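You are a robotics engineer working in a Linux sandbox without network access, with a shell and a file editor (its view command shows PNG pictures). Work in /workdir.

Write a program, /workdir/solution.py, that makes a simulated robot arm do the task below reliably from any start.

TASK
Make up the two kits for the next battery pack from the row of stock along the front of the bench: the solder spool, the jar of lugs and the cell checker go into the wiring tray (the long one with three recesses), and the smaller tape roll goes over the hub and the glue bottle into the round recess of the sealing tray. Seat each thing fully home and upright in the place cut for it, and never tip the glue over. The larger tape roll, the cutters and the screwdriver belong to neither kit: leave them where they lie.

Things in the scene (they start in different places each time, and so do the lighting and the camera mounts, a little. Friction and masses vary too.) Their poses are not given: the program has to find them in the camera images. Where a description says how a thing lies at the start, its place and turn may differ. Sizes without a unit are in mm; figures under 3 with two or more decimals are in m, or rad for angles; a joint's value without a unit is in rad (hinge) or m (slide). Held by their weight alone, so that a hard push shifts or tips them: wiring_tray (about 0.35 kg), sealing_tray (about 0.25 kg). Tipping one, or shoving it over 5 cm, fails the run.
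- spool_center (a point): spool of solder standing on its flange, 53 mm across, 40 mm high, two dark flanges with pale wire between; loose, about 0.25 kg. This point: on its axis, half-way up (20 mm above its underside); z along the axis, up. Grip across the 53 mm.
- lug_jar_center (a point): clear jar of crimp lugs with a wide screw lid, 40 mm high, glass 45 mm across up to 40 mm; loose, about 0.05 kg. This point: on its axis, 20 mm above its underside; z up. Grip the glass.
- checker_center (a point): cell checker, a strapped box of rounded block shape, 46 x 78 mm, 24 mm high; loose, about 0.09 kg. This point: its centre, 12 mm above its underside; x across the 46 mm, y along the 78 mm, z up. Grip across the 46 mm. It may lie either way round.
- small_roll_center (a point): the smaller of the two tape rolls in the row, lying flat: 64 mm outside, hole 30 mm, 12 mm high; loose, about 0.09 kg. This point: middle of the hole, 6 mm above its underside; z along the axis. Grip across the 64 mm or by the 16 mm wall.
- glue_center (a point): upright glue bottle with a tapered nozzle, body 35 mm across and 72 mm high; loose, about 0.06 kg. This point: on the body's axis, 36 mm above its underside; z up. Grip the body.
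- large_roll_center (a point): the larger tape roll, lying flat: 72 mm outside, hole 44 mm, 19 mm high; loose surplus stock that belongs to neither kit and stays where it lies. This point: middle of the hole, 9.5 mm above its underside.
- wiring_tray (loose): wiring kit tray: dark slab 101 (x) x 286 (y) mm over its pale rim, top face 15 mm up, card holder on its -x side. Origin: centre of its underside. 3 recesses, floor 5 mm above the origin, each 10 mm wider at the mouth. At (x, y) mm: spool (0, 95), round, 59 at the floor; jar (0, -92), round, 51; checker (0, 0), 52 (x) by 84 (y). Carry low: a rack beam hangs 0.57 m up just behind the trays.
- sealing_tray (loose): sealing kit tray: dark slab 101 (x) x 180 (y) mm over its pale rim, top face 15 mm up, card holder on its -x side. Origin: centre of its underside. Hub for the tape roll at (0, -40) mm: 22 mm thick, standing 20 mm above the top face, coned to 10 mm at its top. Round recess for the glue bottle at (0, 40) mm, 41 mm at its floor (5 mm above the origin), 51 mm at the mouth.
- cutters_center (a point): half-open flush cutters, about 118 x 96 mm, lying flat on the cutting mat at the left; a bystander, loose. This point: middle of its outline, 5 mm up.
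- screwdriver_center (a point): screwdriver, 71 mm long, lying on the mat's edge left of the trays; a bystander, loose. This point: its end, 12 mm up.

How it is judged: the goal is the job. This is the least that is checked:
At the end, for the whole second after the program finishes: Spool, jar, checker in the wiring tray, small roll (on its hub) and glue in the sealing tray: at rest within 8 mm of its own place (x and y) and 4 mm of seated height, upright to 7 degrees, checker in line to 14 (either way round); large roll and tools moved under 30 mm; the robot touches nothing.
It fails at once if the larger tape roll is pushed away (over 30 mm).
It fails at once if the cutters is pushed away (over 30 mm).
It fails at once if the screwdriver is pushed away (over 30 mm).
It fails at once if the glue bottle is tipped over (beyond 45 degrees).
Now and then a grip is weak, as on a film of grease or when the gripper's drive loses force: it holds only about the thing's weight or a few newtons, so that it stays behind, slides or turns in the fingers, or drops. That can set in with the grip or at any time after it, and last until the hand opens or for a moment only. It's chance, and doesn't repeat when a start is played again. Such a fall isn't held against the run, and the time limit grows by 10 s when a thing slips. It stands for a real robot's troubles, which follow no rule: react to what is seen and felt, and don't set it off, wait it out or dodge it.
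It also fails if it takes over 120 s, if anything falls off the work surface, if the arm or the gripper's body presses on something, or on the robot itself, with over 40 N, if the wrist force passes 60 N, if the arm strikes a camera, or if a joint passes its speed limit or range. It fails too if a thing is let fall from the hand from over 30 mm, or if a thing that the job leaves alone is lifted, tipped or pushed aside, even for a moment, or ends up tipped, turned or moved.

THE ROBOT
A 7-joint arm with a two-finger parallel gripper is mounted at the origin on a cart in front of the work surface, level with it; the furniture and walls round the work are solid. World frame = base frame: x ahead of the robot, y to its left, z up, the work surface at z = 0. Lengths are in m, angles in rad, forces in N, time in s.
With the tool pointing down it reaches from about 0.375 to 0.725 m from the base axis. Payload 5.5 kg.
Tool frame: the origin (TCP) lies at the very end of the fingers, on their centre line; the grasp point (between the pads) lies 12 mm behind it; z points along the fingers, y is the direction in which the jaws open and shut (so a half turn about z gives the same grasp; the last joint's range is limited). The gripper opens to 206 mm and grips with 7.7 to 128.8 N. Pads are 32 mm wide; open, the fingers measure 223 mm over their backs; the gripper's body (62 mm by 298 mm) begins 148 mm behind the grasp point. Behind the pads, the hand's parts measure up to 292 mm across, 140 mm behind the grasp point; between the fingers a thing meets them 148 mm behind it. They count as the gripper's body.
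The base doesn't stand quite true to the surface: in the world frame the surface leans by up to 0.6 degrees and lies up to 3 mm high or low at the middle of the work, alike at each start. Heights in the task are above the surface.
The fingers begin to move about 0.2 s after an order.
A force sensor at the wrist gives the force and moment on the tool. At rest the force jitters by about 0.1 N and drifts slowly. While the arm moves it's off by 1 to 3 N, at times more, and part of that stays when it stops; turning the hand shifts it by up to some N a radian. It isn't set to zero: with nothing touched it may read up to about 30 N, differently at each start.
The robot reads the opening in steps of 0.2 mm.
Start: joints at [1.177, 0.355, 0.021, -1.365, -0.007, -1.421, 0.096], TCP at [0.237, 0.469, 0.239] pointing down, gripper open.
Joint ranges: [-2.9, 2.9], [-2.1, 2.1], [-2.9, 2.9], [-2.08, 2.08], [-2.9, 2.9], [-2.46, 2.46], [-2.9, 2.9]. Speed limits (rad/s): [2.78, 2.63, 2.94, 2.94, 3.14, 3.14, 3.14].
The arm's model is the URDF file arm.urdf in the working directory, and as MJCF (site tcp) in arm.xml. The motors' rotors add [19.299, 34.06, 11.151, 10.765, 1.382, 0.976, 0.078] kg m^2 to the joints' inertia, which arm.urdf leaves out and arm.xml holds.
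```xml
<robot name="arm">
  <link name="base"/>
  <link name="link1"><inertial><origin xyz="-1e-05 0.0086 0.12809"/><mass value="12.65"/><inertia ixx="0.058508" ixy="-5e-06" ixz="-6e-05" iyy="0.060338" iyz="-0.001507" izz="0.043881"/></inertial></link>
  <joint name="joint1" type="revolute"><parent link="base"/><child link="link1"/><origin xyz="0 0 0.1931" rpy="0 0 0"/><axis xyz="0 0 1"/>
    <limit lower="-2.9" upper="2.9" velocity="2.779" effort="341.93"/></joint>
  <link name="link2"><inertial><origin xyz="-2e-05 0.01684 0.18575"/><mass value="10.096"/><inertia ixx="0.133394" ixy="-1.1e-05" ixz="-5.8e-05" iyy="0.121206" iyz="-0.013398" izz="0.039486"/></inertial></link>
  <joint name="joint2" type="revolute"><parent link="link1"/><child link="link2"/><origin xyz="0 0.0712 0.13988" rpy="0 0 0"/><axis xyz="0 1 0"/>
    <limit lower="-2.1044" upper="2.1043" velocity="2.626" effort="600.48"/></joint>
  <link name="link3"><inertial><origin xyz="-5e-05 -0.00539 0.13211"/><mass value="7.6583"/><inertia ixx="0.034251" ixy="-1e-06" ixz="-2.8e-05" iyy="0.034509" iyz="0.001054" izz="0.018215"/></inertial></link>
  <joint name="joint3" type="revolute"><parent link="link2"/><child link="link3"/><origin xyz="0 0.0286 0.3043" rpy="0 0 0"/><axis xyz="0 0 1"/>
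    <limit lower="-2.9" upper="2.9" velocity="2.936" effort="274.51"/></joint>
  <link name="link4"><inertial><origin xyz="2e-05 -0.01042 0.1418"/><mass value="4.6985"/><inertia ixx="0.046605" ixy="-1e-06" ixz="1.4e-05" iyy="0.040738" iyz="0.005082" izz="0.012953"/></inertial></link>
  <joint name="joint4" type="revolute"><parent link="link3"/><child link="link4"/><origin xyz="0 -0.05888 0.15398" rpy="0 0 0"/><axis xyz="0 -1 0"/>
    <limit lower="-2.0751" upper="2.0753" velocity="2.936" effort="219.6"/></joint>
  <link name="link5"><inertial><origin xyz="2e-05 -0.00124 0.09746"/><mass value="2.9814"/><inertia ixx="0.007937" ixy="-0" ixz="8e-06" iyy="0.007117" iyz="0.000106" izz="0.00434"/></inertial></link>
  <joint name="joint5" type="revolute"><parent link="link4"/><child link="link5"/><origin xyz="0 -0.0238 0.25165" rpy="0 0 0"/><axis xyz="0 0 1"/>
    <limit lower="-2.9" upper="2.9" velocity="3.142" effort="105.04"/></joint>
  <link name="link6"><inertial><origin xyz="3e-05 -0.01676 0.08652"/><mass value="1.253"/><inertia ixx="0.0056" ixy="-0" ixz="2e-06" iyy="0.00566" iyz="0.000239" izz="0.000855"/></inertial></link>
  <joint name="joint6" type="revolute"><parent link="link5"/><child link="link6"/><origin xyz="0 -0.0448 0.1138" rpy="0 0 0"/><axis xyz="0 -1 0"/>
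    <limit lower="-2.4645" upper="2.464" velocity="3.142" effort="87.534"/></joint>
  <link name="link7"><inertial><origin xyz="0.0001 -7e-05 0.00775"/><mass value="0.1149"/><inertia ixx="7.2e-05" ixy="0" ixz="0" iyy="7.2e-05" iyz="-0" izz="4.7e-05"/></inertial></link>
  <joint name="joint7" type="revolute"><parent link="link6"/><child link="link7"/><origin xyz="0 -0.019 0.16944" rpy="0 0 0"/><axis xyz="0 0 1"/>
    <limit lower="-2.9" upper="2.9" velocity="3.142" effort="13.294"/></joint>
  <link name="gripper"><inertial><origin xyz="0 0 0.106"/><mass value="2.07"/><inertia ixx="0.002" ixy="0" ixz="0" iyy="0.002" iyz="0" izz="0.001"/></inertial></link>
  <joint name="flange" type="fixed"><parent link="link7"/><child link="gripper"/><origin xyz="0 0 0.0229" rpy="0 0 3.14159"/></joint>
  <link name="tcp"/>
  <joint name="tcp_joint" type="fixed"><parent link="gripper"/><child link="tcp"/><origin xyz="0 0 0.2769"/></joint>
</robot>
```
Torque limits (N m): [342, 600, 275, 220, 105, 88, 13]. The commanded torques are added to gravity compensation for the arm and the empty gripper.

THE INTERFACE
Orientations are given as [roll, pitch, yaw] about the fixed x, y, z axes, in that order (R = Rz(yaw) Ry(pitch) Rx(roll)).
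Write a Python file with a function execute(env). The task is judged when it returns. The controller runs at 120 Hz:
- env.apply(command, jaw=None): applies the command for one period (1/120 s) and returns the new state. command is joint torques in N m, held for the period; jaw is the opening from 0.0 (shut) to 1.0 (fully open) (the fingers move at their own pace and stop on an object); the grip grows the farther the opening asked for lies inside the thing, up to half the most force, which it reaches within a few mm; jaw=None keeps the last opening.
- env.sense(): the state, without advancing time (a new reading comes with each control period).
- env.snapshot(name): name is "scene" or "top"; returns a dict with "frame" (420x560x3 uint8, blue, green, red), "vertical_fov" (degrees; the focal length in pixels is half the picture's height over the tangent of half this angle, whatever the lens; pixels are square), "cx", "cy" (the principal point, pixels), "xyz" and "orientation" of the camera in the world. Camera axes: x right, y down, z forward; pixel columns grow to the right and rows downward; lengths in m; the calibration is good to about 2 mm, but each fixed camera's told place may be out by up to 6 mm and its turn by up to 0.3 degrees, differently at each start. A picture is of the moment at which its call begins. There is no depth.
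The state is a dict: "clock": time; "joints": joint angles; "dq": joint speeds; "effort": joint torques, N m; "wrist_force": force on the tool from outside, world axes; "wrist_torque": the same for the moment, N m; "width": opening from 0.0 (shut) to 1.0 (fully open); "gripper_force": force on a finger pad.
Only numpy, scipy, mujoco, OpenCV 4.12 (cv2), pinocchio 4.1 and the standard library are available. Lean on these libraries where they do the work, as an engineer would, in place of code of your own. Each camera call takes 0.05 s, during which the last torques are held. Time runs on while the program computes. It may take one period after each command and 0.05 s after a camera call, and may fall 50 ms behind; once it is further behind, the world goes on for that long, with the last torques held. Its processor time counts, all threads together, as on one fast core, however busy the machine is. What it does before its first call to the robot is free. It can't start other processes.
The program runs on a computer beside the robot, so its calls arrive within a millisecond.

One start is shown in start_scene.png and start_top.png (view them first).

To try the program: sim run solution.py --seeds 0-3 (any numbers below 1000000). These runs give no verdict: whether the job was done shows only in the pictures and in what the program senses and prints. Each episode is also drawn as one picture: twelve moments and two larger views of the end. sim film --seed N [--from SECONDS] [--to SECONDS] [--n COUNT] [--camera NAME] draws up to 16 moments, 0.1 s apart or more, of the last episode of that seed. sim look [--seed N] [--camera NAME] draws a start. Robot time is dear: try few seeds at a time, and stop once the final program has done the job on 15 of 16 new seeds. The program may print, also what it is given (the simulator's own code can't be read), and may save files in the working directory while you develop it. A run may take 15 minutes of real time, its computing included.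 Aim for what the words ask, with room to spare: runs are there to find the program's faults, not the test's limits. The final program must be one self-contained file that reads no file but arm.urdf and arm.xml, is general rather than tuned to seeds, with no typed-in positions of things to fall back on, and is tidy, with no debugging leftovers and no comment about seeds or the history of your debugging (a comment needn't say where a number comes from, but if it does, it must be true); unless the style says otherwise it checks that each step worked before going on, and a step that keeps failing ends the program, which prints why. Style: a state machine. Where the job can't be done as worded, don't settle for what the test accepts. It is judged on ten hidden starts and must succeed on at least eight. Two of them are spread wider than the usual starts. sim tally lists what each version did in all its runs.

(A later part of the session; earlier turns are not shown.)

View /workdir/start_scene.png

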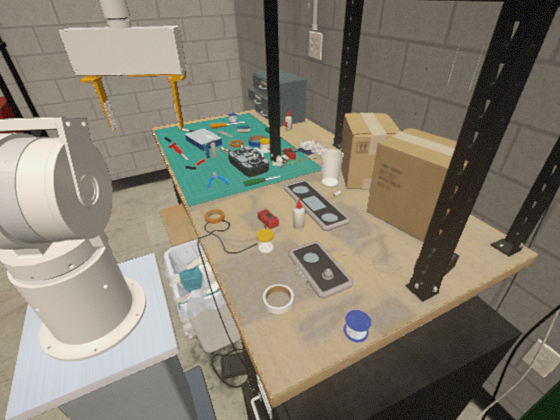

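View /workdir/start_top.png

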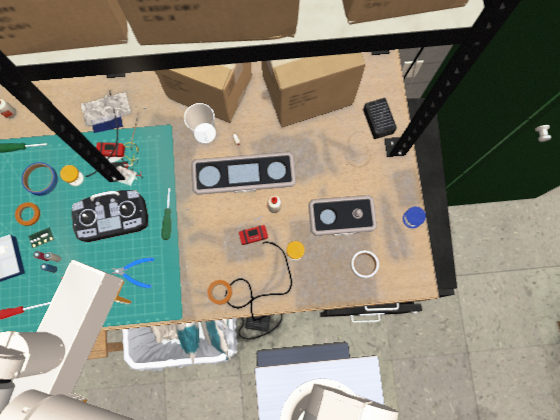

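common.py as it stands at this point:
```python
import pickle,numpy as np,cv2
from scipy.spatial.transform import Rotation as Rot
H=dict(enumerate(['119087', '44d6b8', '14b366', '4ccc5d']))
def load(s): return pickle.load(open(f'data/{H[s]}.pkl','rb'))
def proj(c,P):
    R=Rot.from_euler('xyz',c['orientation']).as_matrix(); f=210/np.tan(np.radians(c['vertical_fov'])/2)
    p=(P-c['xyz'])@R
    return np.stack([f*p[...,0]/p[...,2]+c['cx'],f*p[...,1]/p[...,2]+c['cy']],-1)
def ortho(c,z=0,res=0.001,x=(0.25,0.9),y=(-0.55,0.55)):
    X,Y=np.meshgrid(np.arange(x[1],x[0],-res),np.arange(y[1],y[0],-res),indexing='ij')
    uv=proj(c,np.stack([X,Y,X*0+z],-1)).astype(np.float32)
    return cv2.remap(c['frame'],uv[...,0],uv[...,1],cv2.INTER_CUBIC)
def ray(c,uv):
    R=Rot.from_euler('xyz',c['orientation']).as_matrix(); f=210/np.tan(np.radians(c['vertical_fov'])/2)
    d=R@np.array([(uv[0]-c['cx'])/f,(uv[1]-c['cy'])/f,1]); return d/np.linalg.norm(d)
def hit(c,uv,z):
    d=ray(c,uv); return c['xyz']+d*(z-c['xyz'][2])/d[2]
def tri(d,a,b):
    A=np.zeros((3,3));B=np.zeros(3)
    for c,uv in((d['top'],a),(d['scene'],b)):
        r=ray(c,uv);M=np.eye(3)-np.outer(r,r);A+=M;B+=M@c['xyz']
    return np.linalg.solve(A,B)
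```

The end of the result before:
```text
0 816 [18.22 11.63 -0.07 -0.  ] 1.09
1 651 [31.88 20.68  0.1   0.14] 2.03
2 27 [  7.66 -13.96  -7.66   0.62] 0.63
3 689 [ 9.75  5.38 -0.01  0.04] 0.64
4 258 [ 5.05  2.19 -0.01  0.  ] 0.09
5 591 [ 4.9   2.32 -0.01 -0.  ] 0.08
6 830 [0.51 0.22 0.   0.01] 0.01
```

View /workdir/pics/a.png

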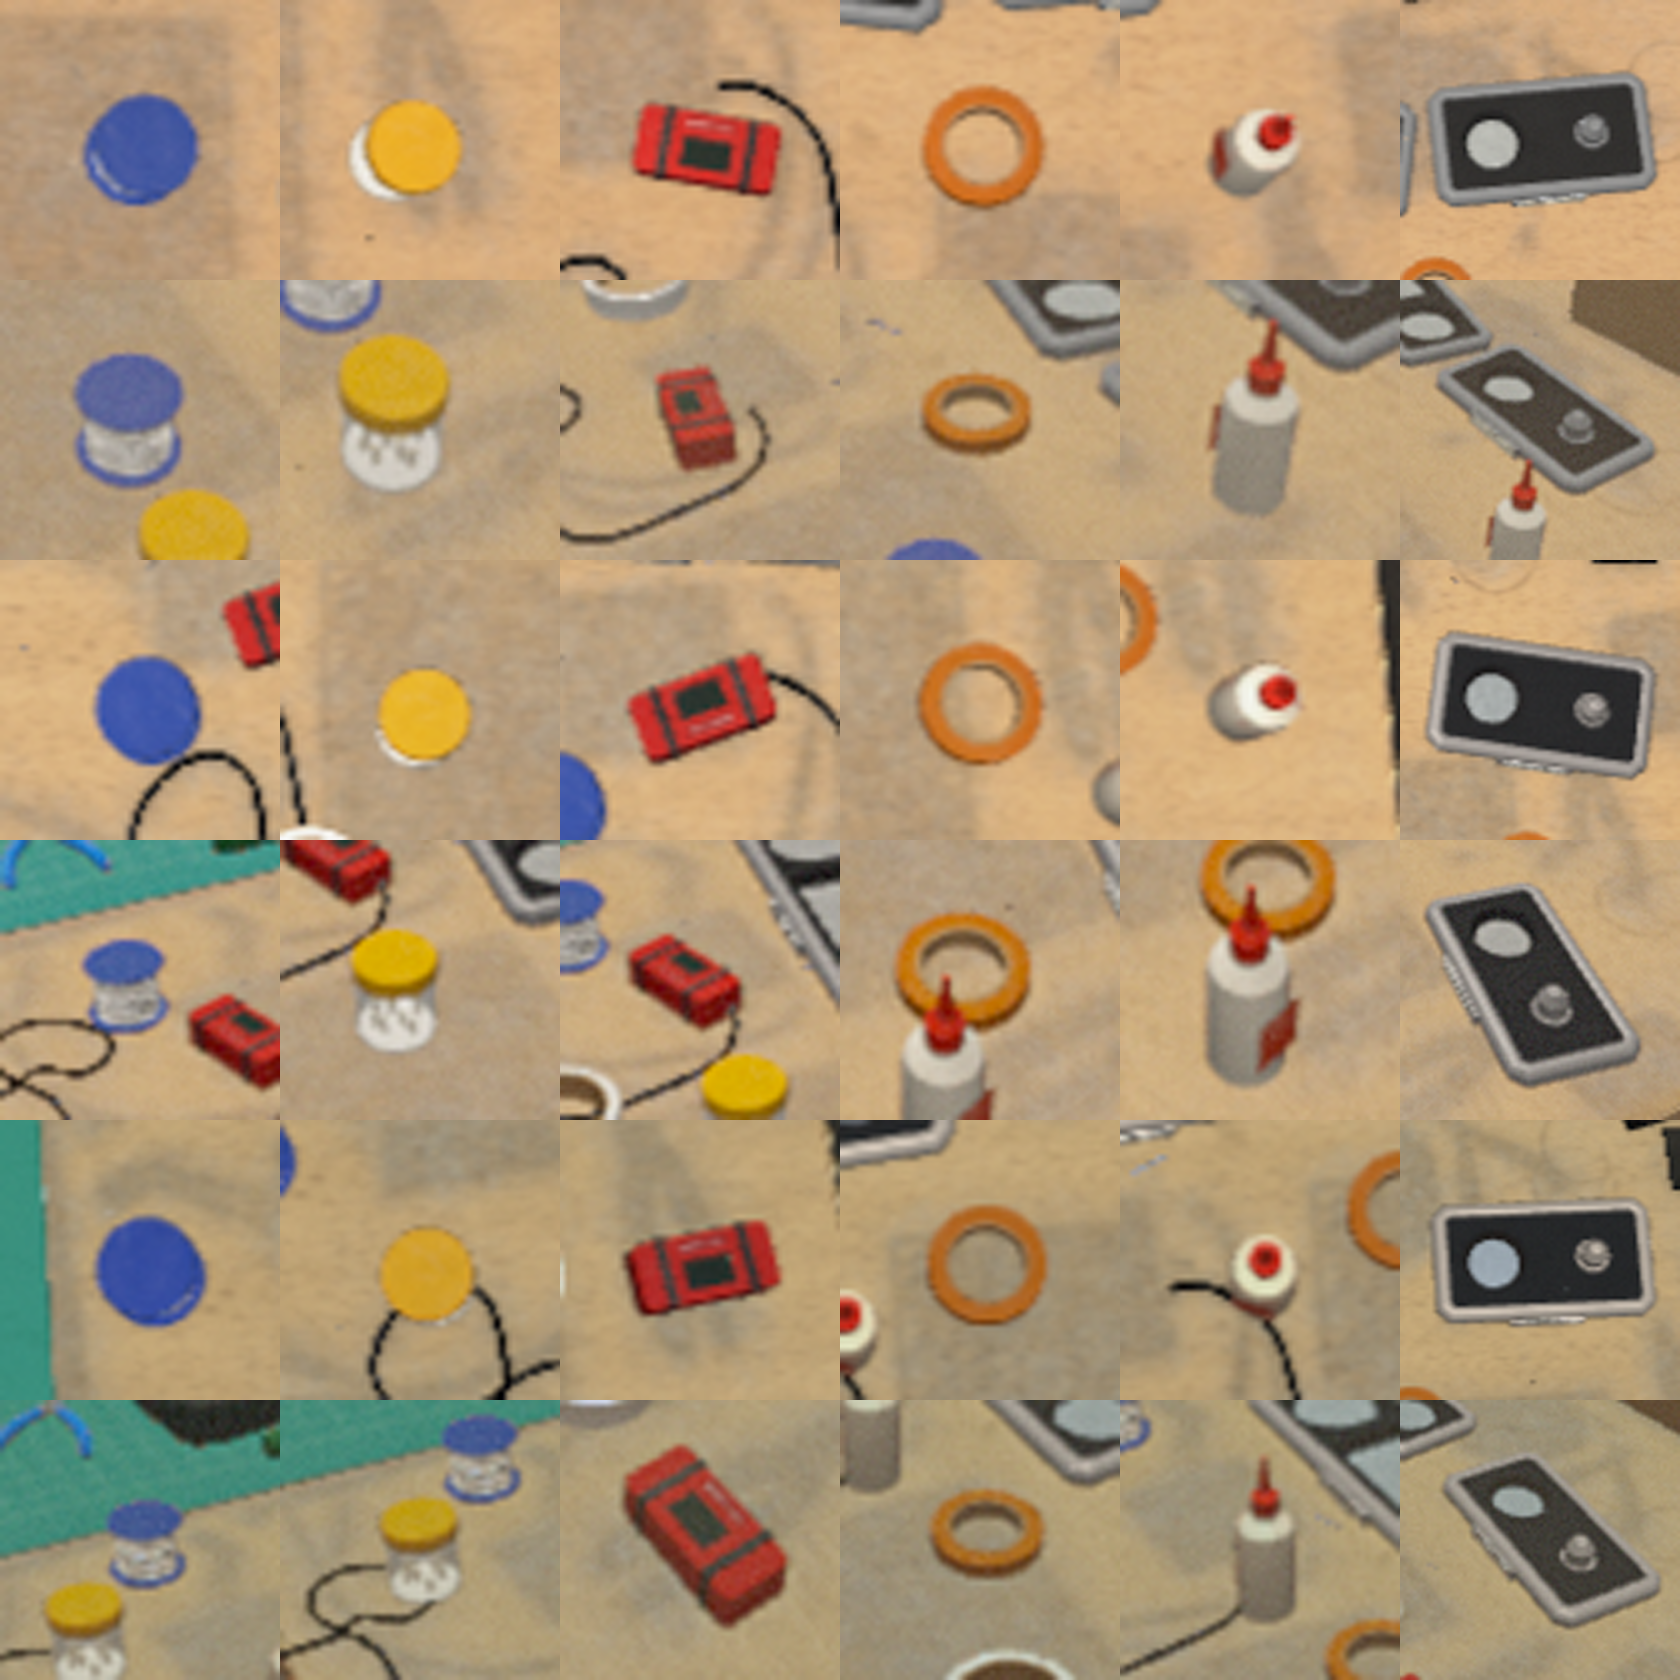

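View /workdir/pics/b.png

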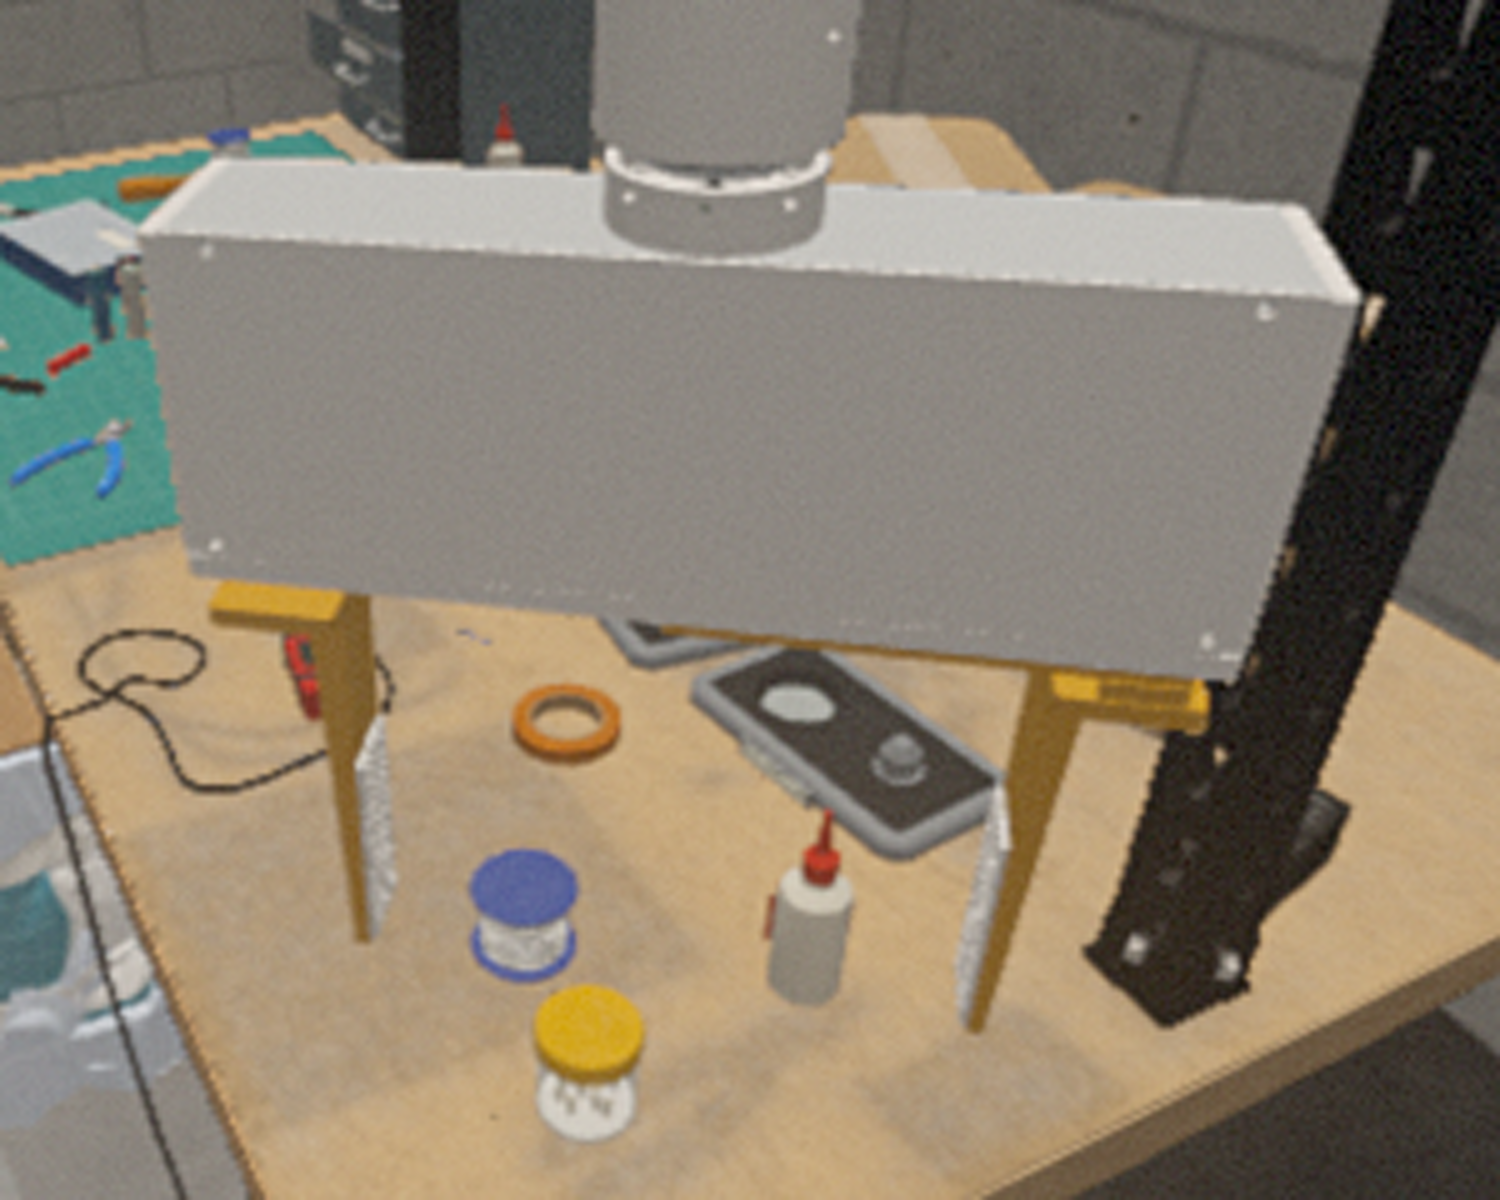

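```bash
cd /workdir; cat > stats.py <<'E'
from common import *
np.set_printoptions(precision=2,suppress=True,linewidth=200)
out={}
for s in range(24):
  d=load(s)
  for n in('top','scene'):
    o=ortho(d[n],0.02,res=.002,x=(.3,.75),y=(-.33,.32)); hsv=cv2.cvtColor(o.astype(np.float32)/255,cv2.COLOR_BGR2HSV); h,sa,v=hsv.transpose(2,0,1)
    er=lambda m:cv2.erode(m.astype(np.uint8),np.ones((3,3)))>0
    bench=np.median(o.reshape(-1,3),0)
    hb=(h>20)&(h<60)&(sa<.6)&(sa>.1)&(v>.4)
    M={'blue':er((h>200)&(h<260)&(sa>.3)),'yel':er((h>37)&(h<60)&(sa>.62)),'or':er((h>15)&(h<37)&(sa>.6)),'red':er(((h<12)|(h>345))&(sa>.5)),'dark':er(v<.4),'bench':hb}
    for k,m in M.items():
      r=np.median(hsv[m],0) if m.any() else np.full(3,np.nan)
      if k=='red': r[0]=np.median((h[m]+180)%360-180)
      out.setdefault((n,k),[]).append(np.r_[r,np.percentile(sa[m],[2,98]) if m.any() else [np.nan]*2,m.sum()])
for k,v in out.items(): print(k,np.nanmin(v,0),np.nanmedian(v,0),np.nanmax(v,0))
E
python3 stats.py
```

```text
('top', 'blue') [223.53   0.53   0.62   0.42   0.56 438.  ] [227.4    0.6    0.68   0.54   0.63 471.5 ] [231.34   0.66   0.73   0.62   0.7  506.  ]
('top', 'yel') [ 41.42   0.71   0.82   0.67   0.73 337.  ] [ 43.35   0.8    0.9    0.73   0.83 352.  ] [ 47.25   0.82   0.98   0.76   0.85 365.  ]
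('top', 'or') [ 24.78   0.69   0.69   0.66   0.71 120.  ] [ 27.69   0.82   0.79   0.74   0.86 186.5 ] [ 28.75   0.83   0.89   0.77   0.87 233.  ]
('top', 'red') [  0.79   0.68   0.67   0.54   0.73 192.  ] [  2.35   0.77   0.78   0.59   0.87 277.5 ] [  6.43   0.79   0.88   0.7    0.89 342.  ]
('top', 'dark') [  20.      0.03    0.15    0.      0.19 4585.  ] [  60.      0.08    0.19    0.02    0.29 4970.5 ] [ 240.      0.14    0.27    0.08    0.4  5353.  ]
('top', 'bench') [   30.       0.25     0.67     0.11     0.32 56889.  ] [   31.64     0.31     0.78     0.17     0.38 57494.5 ] [   40.67     0.4      0.89     0.28     0.45 63791.  ]
('scene', 'blue') [221.44   0.33   0.56   0.31   0.36 107.  ] [225.16   0.55   0.64   0.47   0.62 416.5 ] [233.21   0.63   0.7    0.56   0.69 464.  ]
('scene', 'yel') [ 43.27   0.67   0.74   0.63   0.74 180.  ] [ 47.28   0.99   0.82   0.8    1.   447.5 ] [ 48.71   1.     0.88   0.9    1.   497.  ]
('scene', 'or') [ 30.     0.72   0.67   0.65   0.76 147.  ] [ 32.52   0.9    0.74   0.73   1.   243.  ] [ 34.34   0.95   0.79   0.83   1.   339.  ]
('scene', 'red') [  1.36   0.66   0.58   0.54   0.76 260.  ] [  3.83   0.8    0.68   0.61   0.98 468.  ] [  8.75   0.84   0.77   0.73   1.   831.  ]
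('scene', 'dark') [  27.27    0.08    0.17    0.      0.37 4288.  ] [  55.      0.14    0.2     0.02    0.67 4950.  ] [ 240.      0.28    0.33    0.19    1.   5586.  ]
('scene', 'bench') [   32.43     0.22     0.64     0.11     0.29 53020.  ] [   34.56     0.3      0.73     0.14     0.37 55158.5 ] [   41.19     0.36     0.79     0.16     0.43 62157.  ]
```

```bash
cd /workdir; cat > p0_head.py <<'E'
"""Make up the wiring kit and the sealing kit from the stock on the bench.

All geometry is in the bench frame: the robot's frame, levelled so that the work surface is
z = 0.  A thing's origin is the middle of its underside.  Units: m, rad, N, s.
"""
from dataclasses import dataclass, replace
from enum import Enum, auto

import cv2
import mujoco
import numpy as np
from scipy import ndimage, sparse
from scipy.interpolate import CubicSpline
from scipy.optimize import least_squares
from scipy.sparse.csgraph import dijkstra
from scipy.spatial.transform import Rotation

cv2.setNumThreads(1)

# ---------------------------------------------------------------------------- the cell

# The surface in the robot's frame, z = a + b x + c y, measured by touching it.
SURFACE = (0.0, 0.0, 0.0)
LEVEL = Rotation.from_rotvec([-SURFACE[2], SURFACE[1], 0.0]).as_matrix()
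WORK_X, WORK_Y = (0.28, 0.79), (-0.36, 0.345)   # the bare bench, right of the cutting mat
UP = np.array([0.0, 0.0, 1.0])


def to_bench(point):
    return LEVEL @ (np.asarray(point) - SURFACE[0] * UP)


def turn_z(angle):
    c, s = np.cos(angle), np.sin(angle)
    return np.array([[c, -s, 0.0], [s, c, 0.0], [0.0, 0.0, 1.0]])


def heading(angle):
    return np.array([np.cos(angle), np.sin(angle), 0.0])


def wrap(angle, period=2 * np.pi):
    return (angle + period / 2) % period - period / 2


E
cat > p1_vision.py <<'E'
# -------------------------------------------------------------------------- the things


def drum(radius, z0, z1, top_radius=None, y=0.0):
    """Corner points of an upright cylinder or cone."""
    a = np.linspace(0, 2 * np.pi, 24, endpoint=False)
    return np.vstack([np.c_[r * np.cos(a), y + r * np.sin(a), np.full(a.size, z)]
                      for r, z in ((radius, z0), (top_radius or radius, z1))])


def block(size_x, size_y, z0, z1):
    """Corner points of a box."""
    return np.array([[x * size_x / 2, y * size_y / 2, z]
                     for x in (-1, 1) for y in (-1, 1) for z in (z0, z1)])


@dataclass(frozen=True)
class Shape:
    colour: str
    parts: tuple      # convex parts, bottom first, each with 1 (in that colour), 0 or UNSURE
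    size: tuple       # outside x, y, z
    mark: float       # height of the middle of the coloured part
    round: bool = True


UNSURE = 2
SHAPES = {
    "spool": Shape("blue", ((drum(.0265, 0, .003), 1), (drum(.022, .003, .037), 0),
                            (drum(.0265, .037, .040), 1)), (.053, .053, .040), .030),
    "jar": Shape("yellow", ((drum(.0225, 0, .040), 0), (drum(.024, .040, .050), 1)),
                 (.048, .048, .050), .045),
    "checker": Shape("red", ((block(.041, .078, 0, .024), 1),
                             (block(.026, .056, .024, .024), UNSURE)),
                     (.046, .078, .024), .012, round=False),
    "roll": Shape("orange", ((drum(.032, 0, .012), 1), (drum(.021, .012, .012), 0)),
                  (.064, .064, .012), .008),
    "glue": Shape("red", ((drum(.0175, 0, .066), UNSURE), (drum(.0175, .066, .074, .012), 0),
                          (drum(.008, .074, .086), 1), (drum(.004, .086, .112, .0015), 1)),
                  (.035, .035, .112), .083),
    "large roll": Shape("pale", ((drum(.036, 0, .019), 1), (drum(.030, .019, .019), 0)),
                        (.072, .072, .019), .012),
    "wiring tray": Shape("dark", ((block(.101, .286, 0, .015), 0),
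                                  (block(.079, .264, .015, .015), 1),
                                  (drum(.0295, .005, .005, y=.095), 0),
                                  (block(.052, .084, .005, .005), 0),
                                  (drum(.0255, .005, .005, y=-.092), 0)),
                         (.101, .286, .015), .015, round=False),
    "sealing tray": Shape("dark", ((block(.101, .180, 0, .015), 0),
                                   (block(.079, .158, .015, .015), 1),
                                   (drum(.0205, .005, .005, y=.040), 0),
                                   (drum(.016, .015, .035, .008, y=-.040), UNSURE)),
                          (.101, .180, .015), .015, round=False),
}
TRAYS = ("wiring tray", "sealing tray")
# Where each thing belongs: the tray, and the thing's origin in that tray's frame.
HOMES = {
    "spool": ("wiring tray", (0.0, .095, .005)),
    "checker": ("wiring tray", (0.0, 0.0, .005)),
    "jar": ("wiring tray", (0.0, -.092, .005)),
    "roll": ("sealing tray", (0.0, -.040, .015)),
    "glue": ("sealing tray", (0.0, .040, .005)),
}


@dataclass(frozen=True)
class Pose:
    pos: np.ndarray
    rot: np.ndarray

    def __call__(self, points):
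        return np.asarray(points) @ self.rot.T + self.pos

    @property
    def yaw(self):
        return np.arctan2(self.rot[1, 0], self.rot[0, 0])

    @property
    def tilt(self):
        return np.arccos(np.clip(self.rot[2, 2], -1, 1))

    def nudged(self, step, pivot):
        """Shifted by step[:3] and turned by step[3:] about the point `pivot` up its axis."""
        rot = cv2.Rodrigues(step[3:])[0] @ self.rot
        return Pose(self.pos + step[:3] + pivot * (self.rot[:, 2] - rot[:, 2]), rot)


def outline(name, pose):
    return pose(np.vstack([points for points, _ in SHAPES[name].parts]))


# ------------------------------------------------------------------------------ vision


def ramp(value, zero, one):
    return np.clip((value - zero) / (one - zero), 0.0, 1.0)


class View:
    """One picture and the camera that took it."""

    def __init__(self, shot, correction=np.zeros(6)):
        self.shot = shot
        self.frame = shot["frame"]
        self.focal = self.frame.shape[0] / 2 / np.tan(np.radians(shot["vertical_fov"]) / 2)
        self.centre = np.array([shot["cx"], shot["cy"]])
        self.pos = to_bench(shot["xyz"]) + correction[:3]
        self.rot = (cv2.Rodrigues(correction[3:])[0] @ LEVEL
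                    @ Rotation.from_euler("xyz", shot["orientation"]).as_matrix())
        self.masks = {}

    def project(self, points):
        p = (points - self.pos) @ self.rot
        return self.focal * p[..., :2] / p[..., 2:] + self.centre

    def lift(self, pixel, z):
        """The point at height z that is seen at this pixel."""
        ray = self.rot @ np.append((pixel - self.centre) / self.focal, 1.0)
        return self.pos + ray * (z - self.pos[2]) / ray[2]

    def mask(self, colour):
        """How surely each pixel has this colour, from 0 to 1."""
        if colour not in self.masks:
            hue, sat, val = cv2.split(cv2.cvtColor(self.frame.astype(np.float32) / 255,
                                                   cv2.COLOR_BGR2HSV))
            _, bench_sat, bench_val = np.median(
                [self.rectify(c, 0.0, 0.02)[0].ravel() for c in (hue, sat, val)], axis=1,
                keepdims=True)[:, 0]
            if colour == "dark":
                mask = ramp(val / bench_val, .62, .36)
            elif colour == "pale":
                mask = ramp(sat / bench_sat, .75, .35) * ramp(val / bench_val, .55, .7)
            else:
                middle, near, far, dull, vivid = {"blue": (228, 25, 60, .08, .40),
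                                                  "yellow": (47, 7, 11, .42, .72),
                                                  "orange": (28, 8, 12, .42, .72),
                                                  "red": (0, 11, 21, .30, .62)}[colour]
                mask = (ramp(np.abs(wrap(hue - middle, 360)), far, near)
                        * ramp(sat, dull, vivid) * ramp(val / bench_val, .35, .5))
            self.masks[colour] = mask.astype(np.float32)
        return self.masks[colour]

    def rectify(self, image, z, cell):
        """The image resampled on a grid over the work area at height z, and that grid."""
        grid = np.stack(np.meshgrid(np.arange(*WORK_X, cell), np.arange(*WORK_Y, cell), [z],
                                    indexing="ij"), -1)[:, :, 0]
        pixels = self.project(grid).astype(np.float32)
        return cv2.remap(image, pixels, None, cv2.INTER_LINEAR), grid


class Patch:
    """The part of a picture round a thing, for comparison with drawings of that thing."""

    ZOOM = 4

    def __init__(self, view, name, pose, blockers=(), margin=7):
        self.view, self.shape = view, SHAPES[name]
        pixels = view.project(outline(name, pose))
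        limit = np.array(view.frame.shape[1::-1])
        self.low = np.clip(pixels.min(0).astype(int) - margin, 0, limit - 2)
        self.size = np.clip(pixels.max(0).astype(int) + margin, self.low + 2, limit) - self.low
        self.seen = cv2.GaussianBlur(self.crop(self.shape.colour), (0, 0), 0.7)
        hidden = self.paint([(points, 1) for points in blockers])
        self.open = cv2.dilate(self.shrink(hidden == 1), np.ones((3, 3))) < 0.1

    def crop(self, colour):
        (u, v), (w, h) = self.low, self.size
        return self.view.mask(colour)[v:v + h, u:u + w]

    def paint(self, parts):
        canvas = np.zeros(self.size[::-1] * self.ZOOM, np.uint8)
        for points, value in parts:
            pixels = (self.view.project(points) - self.low + 0.5) * self.ZOOM - 0.5
            cv2.fillConvexPoly(canvas, cv2.convexHull(np.rint(pixels * 16).astype(np.int32)),
                               value, shift=4)
        return canvas

    def shrink(self, canvas):
        return cv2.resize(canvas.astype(np.float32), tuple(self.size),
                          interpolation=cv2.INTER_AREA)

    def labels(self, pose):
        from_above = (self.view.pos - pose.pos) @ pose.rot[:, 2] > 0
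        parts = self.shape.parts if from_above else self.shape.parts[::-1]
        return self.paint([(pose(points), value) for points, value in parts])

    def draw(self, pose):
        return cv2.GaussianBlur(self.shrink(self.labels(pose) == 1), (0, 0), 0.9)

    def telling(self, pose):
        """The pixels that tell where the thing is: on or beside it, and not hidden."""
        labels = self.labels(pose)
        near = cv2.dilate(self.shrink(labels == 1), np.ones((7, 7))) > 0.2
        return near & self.open & (self.shrink(labels == UNSURE) < 0.3)

    def match(self, pose):
        """Overlap of picture and drawing (0 to 1), and the share of the drawing in sight."""
        drawn, use = self.draw(pose), self.telling(pose)
        a, b = drawn[use], self.seen[use]
        return (np.minimum(a, b).sum() / (np.maximum(a, b).sum() + 1e-6),
                drawn[self.open].sum() / (drawn.sum() + 1e-6))


FLAT, FLAT_TURN, FREE = (0, 1), (0, 1, 5), (0, 1, 2, 3, 4, 5)


def align(patches, pose, axes, rounds=6):
    """Gauss-Newton fit of the drawing to the pictures, along the chosen axes of the pose."""
    shape = patches[0].shape
    steps = np.diag([.0015] * 3 + [.003 / max(shape.size)] * 3)[list(axes)]
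    for _ in range(rounds):
        uses = [patch.telling(pose) for patch in patches]

        def misfit(step):
            moved = pose.nudged(step, shape.mark)
            return np.concatenate([(patch.draw(moved) - patch.seen)[use]
                                   for patch, use in zip(patches, uses)])

        slopes = np.array([(misfit(step) - misfit(-step)) / 2 for step in steps])
        move = -np.linalg.solve(slopes @ slopes.T + 0.02 * np.eye(len(steps)),
                                slopes @ misfit(np.zeros(6)))
        pose = pose.nudged(np.clip(move, -4, 4) @ steps, shape.mark)
        if np.abs(move).max() < 0.1:
            break
    return pose


def blockers_of(view, name, pose, world):
    """Outlines of the other things that may hide this one from the camera."""
    def distance(p):
        return np.linalg.norm((p.pos - view.pos)[:2])
    return [outline(other, p) for other, p in world.items()
            if other != name and other not in TRAYS
            and (name in TRAYS or distance(p) < distance(pose))]


def flat_axes(name):
    return FLAT if SHAPES[name].round else FLAT_TURN


def guess_tray(view, name):
    """Search the work area for the tray's pattern of dark slab and pale recesses."""
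    cell, shape = 0.005, SHAPES[name]
    dark, grid = view.rectify(view.mask("dark"), shape.mark, cell)
    dark = cv2.copyMakeBorder(dark, 20, 20, 20, 20, cv2.BORDER_CONSTANT)
    best = (-1.0, None)
    for yaw in np.radians(np.arange(-90, 90, 5)):
        half = np.ceil(np.abs(turn_z(yaw)[:2, :2]) @ shape.size[:2] / 2 / cell).astype(int)
        pattern = np.zeros(2 * half + 1, np.float32)
        for points, value in shape.parts:
            corners = ((points @ turn_z(yaw).T)[:, :2] / cell + half)[:, ::-1]
            cv2.fillConvexPoly(pattern, cv2.convexHull(np.rint(corners * 16).astype(np.int32)),
                               float(value == 1), shift=4)
        _, score, _, at = cv2.minMaxLoc(cv2.matchTemplate(dark, pattern, cv2.TM_CCOEFF_NORMED))
        if score > best[0]:
            xy = grid[0, 0, :2] + (np.array(at[::-1]) + half - 20) * cell
            best = (score, Pose(np.append(xy, 0.0), turn_z(yaw)))
    return [best[1]]


def guess_large_roll(view):
    """Search the work area for a thin ring that is paler than what lies in and round it."""
    cell, shape = 0.002, SHAPES["large roll"]
    pale, grid = view.rectify(view.mask("pale") - view.mask("dark"), shape.size[2], cell)
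    r = np.hypot(*np.mgrid[-24:25, -24:25]) * cell
    ring = np.abs(r - .033) < .003
    beside = (r < .025) | (np.abs(r - .045) < .003)
    score = (cv2.filter2D(np.maximum(pale, 0), -1, ring / ring.sum())
             - cv2.filter2D(np.abs(pale), -1, beside / beside.sum()))
    at = np.unravel_index(score.argmax(), score.shape)
    return [Pose(grid[at] * [1, 1, 0], np.eye(3))]


def blobs(view, name):
    """Bench points of each patch of the thing's colour within the work area."""
    shape = SHAPES[name]
    mask, grid = view.rectify(view.mask(shape.colour), shape.mark, 0.002)
    labels, count = ndimage.label(cv2.morphologyEx(mask, cv2.MORPH_CLOSE, np.ones((5, 5))) > .5)
    sizes = np.bincount(labels.ravel())[1:]
    return [grid[labels == k + 1] for k in np.argsort(-sizes)[:4] if sizes[k] >= 15]


def guess_by_colour(view, name):
    guesses = []
    for points in blobs(view, name):
        across = np.linalg.eigh(np.cov(points[:, :2].T))[1][:, 0]
        yaw = 0.0 if SHAPES[name].round else np.arctan2(across[1], across[0])
        guesses.append(Pose(points.mean(0) * [1, 1, 0], turn_z(yaw)))
    return guesses


def locate(view, name, guesses, world):
    """Fit each guess to the picture from above; the best match and its pose."""
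    best = (0.0, None)
    for guess in guesses:
        patch = Patch(view, name, guess,
                      blockers_of(view, name, guess, world) if name in TRAYS else ())
        pose = align([patch], guess, flat_axes(name))
        score = patch.match(pose)[0]
        if name == "glue":
            shoulder = patch.shrink(patch.paint([(pose(drum(.015, .072, .072)), 1),
                                                 (pose(drum(.011, .072, .086)), 0)]))
            score *= ramp((shoulder * patch.crop("pale")).sum() / shoulder.sum(), 0.0, 0.4)
        if score > best[0]:
            best = (score, pose)
    return best


E
cat > vtest.py <<'E'
exec(open('p0_head.py').read()+open('p1_vision.py').read())
import time,pickle
from common import load
np.set_printoptions(precision=3,suppress=True,linewidth=200)
W={};rows=[]
for s in range(24):
    d=load(s);t0=time.process_time();top=View(d['top']);sc=View(d['scene']);world={};sco={};sc2={};w2={}
    for n in SHAPES:
        g=guess_tray(top,n) if n in TRAYS else guess_large_roll(top) if n=='large roll' else guess_by_colour(top,n)
        sco[n],world[n]=locate(top,n,g,world)
    t1=time.process_time()
    row=[]
    for n,p in world.items():
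        pa=Patch(sc,n,p,blockers_of(sc,n,p,world),margin=10);w2[n]=align([pa],p,flat_axes(n),10);sc2[n]=pa.match(w2[n])
        for P,po in((Patch(top,n,p),p),(pa,w2[n])):
            im=np.dstack([P.telling(po)*.3,P.draw(po),P.seen]);k=100/max(im.shape[:2]);im=cv2.resize((im*255).astype(np.uint8),None,fx=k,fy=k);o=np.zeros((101,101,3),np.uint8);o[:im.shape[0],:im.shape[1]]=im;row.append(o)
    rows.append(np.hstack(row))
    print(s,'%.2f'%(t1-t0),np.array(list(sco.values())).round(2),np.array([v[0] for v in sc2.values()]).round(2),np.array([1000*np.linalg.norm(w2[n].pos-world[n].pos) for n in world]).round(0))
    W[s]={n:(p.pos,p.yaw) for n,p in world.items()}
pickle.dump(W,open('data/W.pk','wb'))
cv2.imwrite('pics/a.png',np.vstack(rows[:12]))
for n in SHAPES:
    A=np.array([np.r_[W[s][n][0][:2],np.hypot(*W[s][n][0][:2]),W[s][n][1]] for s in W]);print(n,A.min(0),A.max(0))
E
python3 vtest.py
```

View /workdir/pics/a.png

```text
Traceback (most recent call last):
  File "/workdir/vtest.py", line 14, in <module>
    pa=Patch(sc,n,p,blockers_of(sc,n,p,world),margin=10);w2[n]=align([pa],p,flat_axes(n),10);sc2[n]=pa.match(w2[n])
  File "<string>", line 202, in __init__
  File "<string>", line 133, in outline
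TypeError: 'NoneType' object is not callable
```

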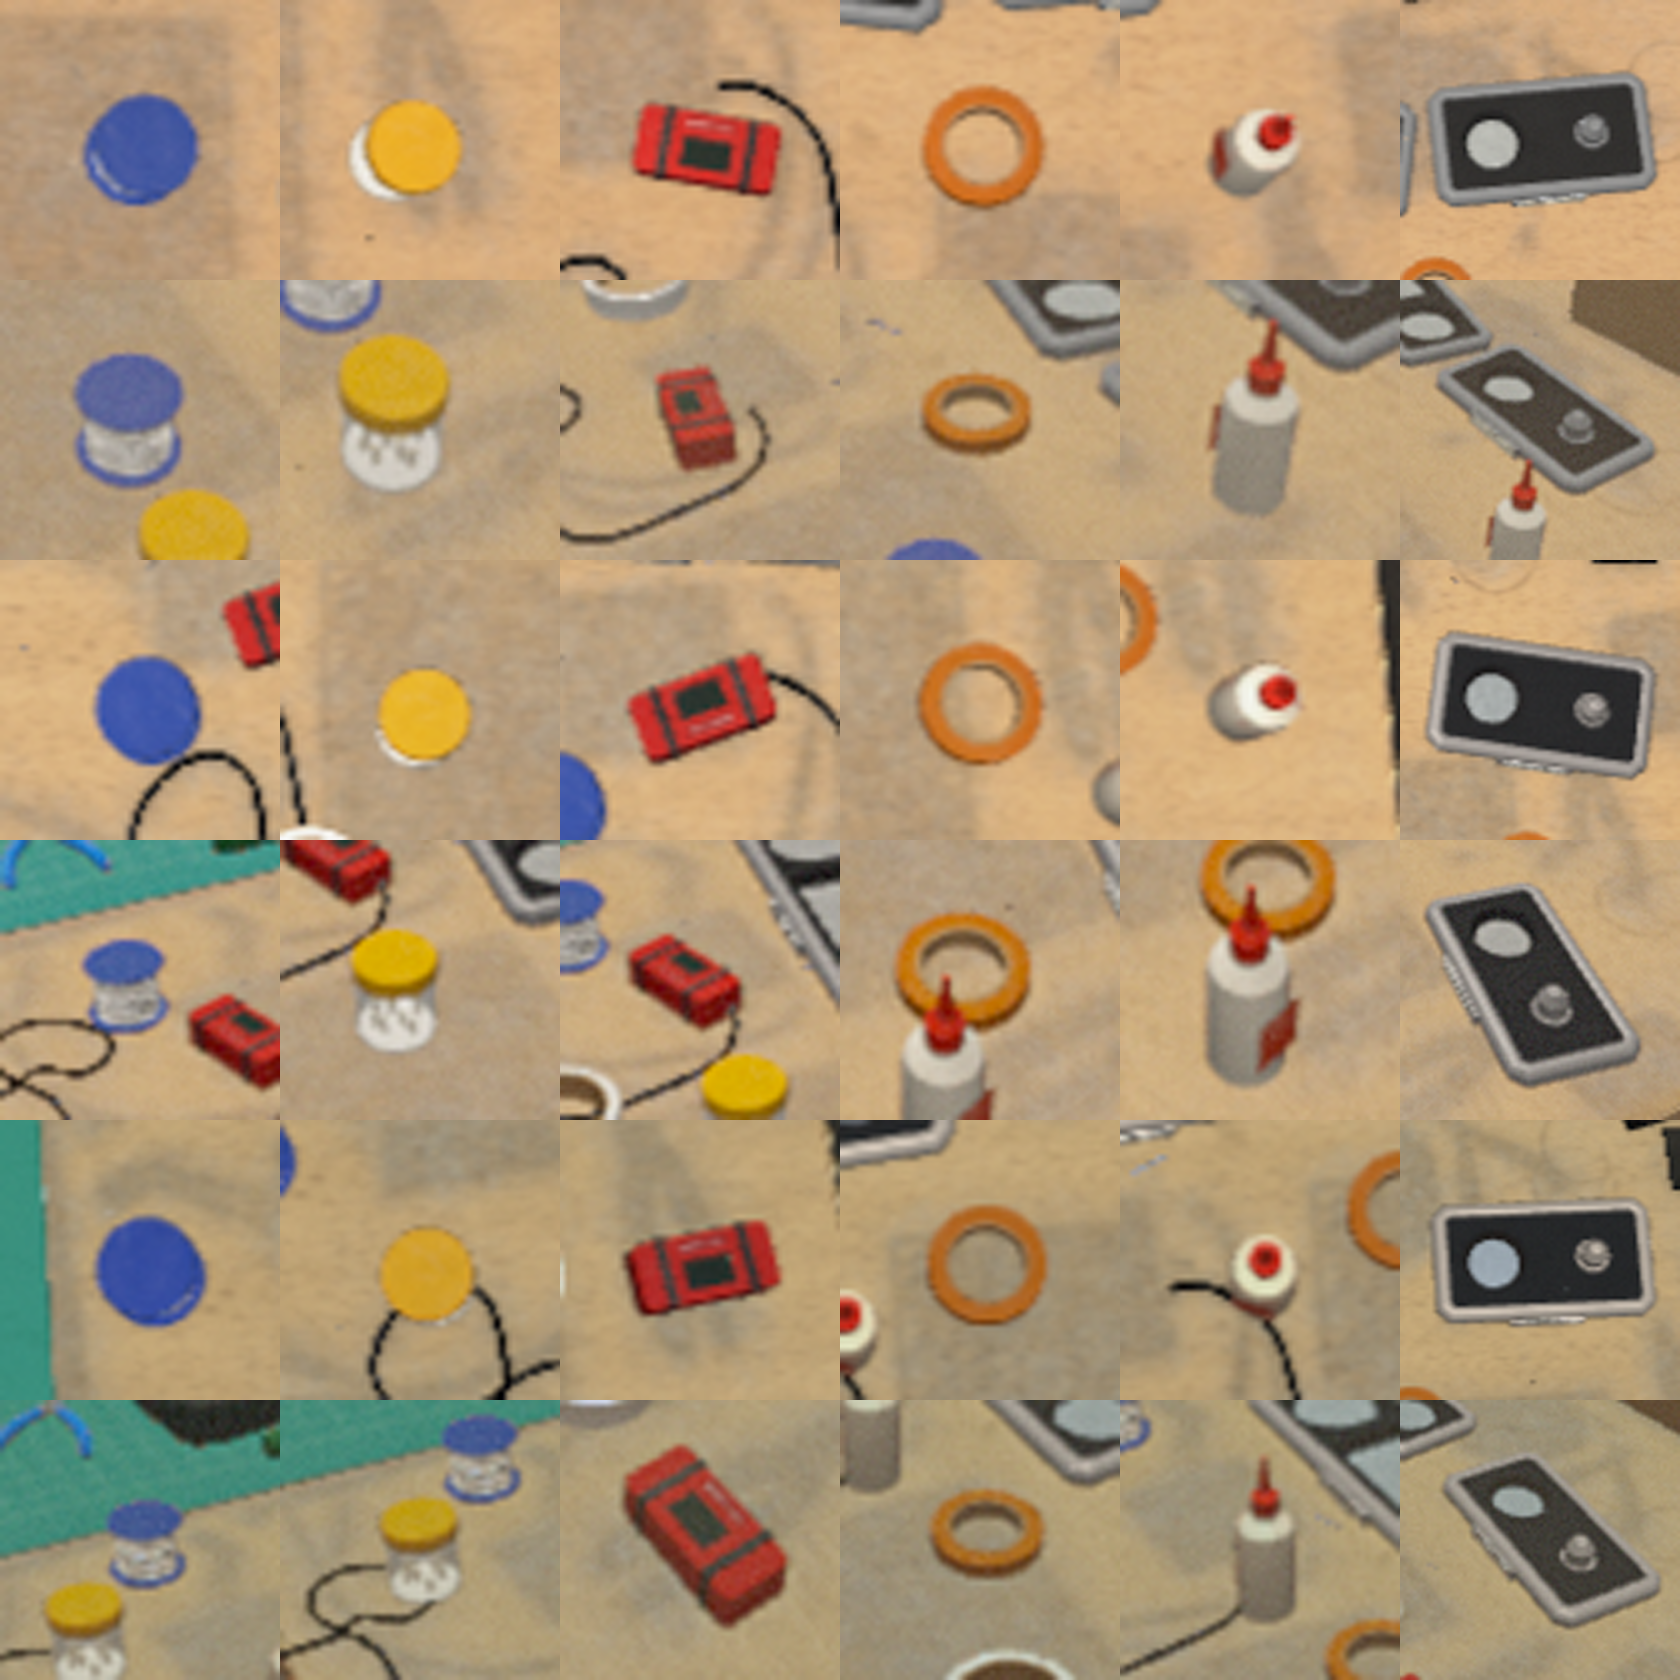

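```bash
cd /workdir; sed -i 's/^    t1=time.process_time()/    t1=time.process_time()\n    if None in world.values(): print(s,sco,blobs(top,"glue")[1].mean(0));continue/' vtest.py; python3 vtest.py 2>&1 | head -40
```

```text
0 {'spool': np.float32(0.9238746), 'jar': np.float32(0.85283357), 'checker': np.float32(0.5542786), 'roll': np.float32(0.91902214), 'glue': np.float32(0.8498278), 'large roll': np.float32(0.80672014), 'wiring tray': 0.0, 'sealing tray': 0.0} [ 0.555 -0.213  0.083]
1 {'spool': np.float32(0.8908463), 'jar': np.float32(0.8942369), 'checker': np.float32(0.5121278), 'roll': np.float32(0.90507245), 'glue': np.float32(0.784614), 'large roll': np.float32(0.79508275), 'wiring tray': np.float32(0.14253372), 'sealing tray': 0.0} [ 0.553 -0.118  0.083]
2 0.16 [0.92 0.9  0.55 0.91 0.85 0.81 0.08 0.  ] [0.75 0.87 0.65 0.85 0.76 0.87 0.02 0.  ] [11. 11. 14.  9.  8. 10.  7. 12.]
3 0.13 [0.92 0.91 0.54 0.9  0.85 0.83 0.02 0.  ] [0.8  0.85 0.64 0.72 0.76 0.83 0.08 0.11] [ 7.  8.  9.  5.  5.  7.  9. 27.]
4 0.14 [0.91 0.88 0.53 0.83 0.81 0.79 0.08 0.  ] [0.76 0.89 0.62 0.77 0.61 0.65 0.24 0.  ] [ 3.  4.  7.  5.  3.  4. 36.  6.]
5 0.15 [0.95 0.85 0.53 0.83 0.8  0.8  0.02 0.03] [0.82 0.86 0.63 0.78 0.56 0.52 0.06 0.23] [ 5.  5.  8.  2.  3. 11.  6. 39.]
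6 {'spool': np.float32(0.9128064), 'jar': np.float32(0.83907485), 'checker': np.float32(0.5028956), 'roll': np.float32(0.72345215), 'glue': np.float32(0.79559195), 'large roll': np.float32(0.8099114), 'wiring tray': np.float32(0.0072822697), 'sealing tray': 0.0} [0.552 0.052 0.083]
7 {'spool': np.float32(0.9466491), 'jar': np.float32(0.8894835), 'checker': np.float32(0.54329526), 'roll': np.float32(0.8431523), 'glue': np.float32(0.8055618), 'large roll': np.float32(0.8065134), 'wiring tray': 0.0, 'sealing tray': 0.0} [0.431 0.156 0.083]
8 0.14 [0.91 0.9  0.55 0.89 0.74 0.81 0.12 0.  ] [0.76 0.77 0.56 0.74 0.55 0.58 0.01 0.  ] [ 7. 10.  9.  5.  3.  7.  6.  6.]
9 0.14 [0.91 0.88 0.52 0.85 0.79 0.79 0.03 0.01] [0.84 0.86 0.61 0.74 0.53 0.81 0.05 0.05] [15. 10. 12. 11.  9. 10.  8. 23.]
10 {'spool': np.float32(0.88994545), 'jar': np.float32(0.8840453), 'checker': np.float32(0.5192782), 'roll': np.float32(0.8717619), 'glue': np.float32(0.85974747), 'large roll': np.float32(0.8232558), 'wiring tray': np.float32(0.013813656), 'sealing tray': 0.0} [ 0.586 -0.262  0.083]
11 {'spool': np.float32(0.8811803), 'jar': np.float32(0.9074792), 'checker': np.float32(0.5384881), 'roll': np.float32(0.900583), 'glue': np.float32(0.80103874), 'large roll': np.float32(0.8206201), 'wiring tray': 0.0, 'sealing tray': np.float32(0.00024849433)} [ 0.565 -0.236  0.083]
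12 0.14 [0.91 0.88 0.53 0.86 0.81 0.79 0.03 0.  ] [0.84 0.56 0.62 0.81 0.35 0.83 0.26 0.  ] [ 5.  2.  2.  6.  6.  5. 29. 19.]
13 {'spool': np.float32(0.9315637), 'jar': np.float32(0.8598822), 'checker': np.float32(0.5240108), 'roll': np.float32(0.79340273), 'glue': np.float32(0.81338626), 'large roll': np.float32(0.7940469), 'wiring tray': np.float32(0.009414907), 'sealing tray': 0.0} [0.513 0.301 0.083]
14 0.15 [0.9  0.89 0.55 0.92 0.85 0.82 0.01 0.  ] [0.67 0.84 0.57 0.77 0.56 0.81 0.02 0.  ] [ 1.  9.  6.  2.  1.  5. 11. 19.]
15 {'spool': np.float32(0.91544306), 'jar': np.float32(0.844035), 'checker': np.float32(0.50785613), 'roll': np.float32(0.71423924), 'glue': np.float32(0.7682145), 'large roll': np.float32(0.7665763), 'wiring tray': np.float32(0.0305521), 'sealing tray': 0.0} [0.547 0.122 0.083]
16 0.16 [0.92 0.88 0.51 0.84 0.83 0.82 0.15 0.01] [0.8  0.8  0.56 0.76 0.69 0.69 0.1  0.04] [11. 13. 14.  9.  6. 15.  7. 11.]
17 0.15 [0.92 0.89 0.48 0.82 0.81 0.83 0.02 0.16] [0.73 0.82 0.67 0.83 0.57 0.72 0.   0.  ] [10. 12. 14.  8.  6.  9.  3.  4.]
18 {'spool': np.float32(0.8759787), 'jar': np.float32(0.8941125), 'checker': np.float32(0.5174462), 'roll': np.float32(0.91638494), 'glue': np.float32(0.844195), 'large roll': np.float32(0.8256884), 'wiring tray': 0.0, 'sealing tray': 0.0} [ 0.438 -0.053  0.083]
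19 {'spool': np.float32(0.9236342), 'jar': np.float32(0.8768754), 'checker': np.float32(0.51023394), 'roll': np.float32(0.82485926), 'glue': np.float32(0.84604126), 'large roll': np.float32(0.81389815), 'wiring tray': np.float32(1.2788068e-07), 'sealing tray': 0.0} [ 0.518 -0.17   0.083]
20 {'spool': np.float32(0.90998447), 'jar': np.float32(0.87384087), 'checker': np.float32(0.46125922), 'roll': np.float32(0.72953576), 'glue': np.float32(0.8616525), 'large roll': np.float32(0.7988846), 'wiring tray': np.float32(0.016052332), 'sealing tray': 0.0} [0.417 0.096 0.083]
21 {'spool': np.float32(0.92554384), 'jar': np.float32(0.8266418), 'checker': np.float32(0.5013348), 'roll': np.float32(0.8314584), 'glue': np.float32(0.7825023), 'large roll': np.float32(0.7908982), 'wiring tray': np.float32(0.12264001), 'sealing tray': 0.0} [ 0.46  -0.187  0.083]
22 {'spool': np.float32(0.9134773), 'jar': np.float32(0.8780958), 'checker': np.float32(0.5427428), 'roll': np.float32(0.8317136), 'glue': np.float32(0.8261299), 'large roll': np.float32(0.8113662), 'wiring tray': np.float32(0.10714263), 'sealing tray': 0.0} [0.556 0.108 0.083]
23 {'spool': np.float32(0.89625853), 'jar': np.float32(0.87311035), 'checker': np.float32(0.55692077), 'roll': np.float32(0.9227529), 'glue': np.float32(0.8422927), 'large roll': np.float32(0.82537544), 'wiring tray': np.float32(0.009574341), 'sealing tray': 0.0} [0.475 0.191 0.083]
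spool [ 0.394 -0.26   0.451  0.   ] [0.549 0.29  0.621 0.   ]
jar [ 0.348 -0.302  0.421  0.   ] [0.588 0.252 0.645 0.   ]
checker [ 0.362 -0.286  0.454 -3.099] [0.604 0.267 0.612 2.843]
roll [ 0.365 -0.249  0.426  0.   ] [0.588 0.174 0.625 0.   ]
glue [ 0.369 -0.26   0.44   0.   ] [0.578 0.274 0.626 0.   ]
large roll [ 0.346 -0.152  0.348  0.   ] [0.513 0.273 0.52  0.   ]
wiring tray [ 0.46  -0.056  0.537 -1.607] [0.788 0.377 0.789 0.005]
sealing tray [ 0.381 -0.082  0.39  -1.578] [ 0.792  0.377  0.792 -1.312]
```

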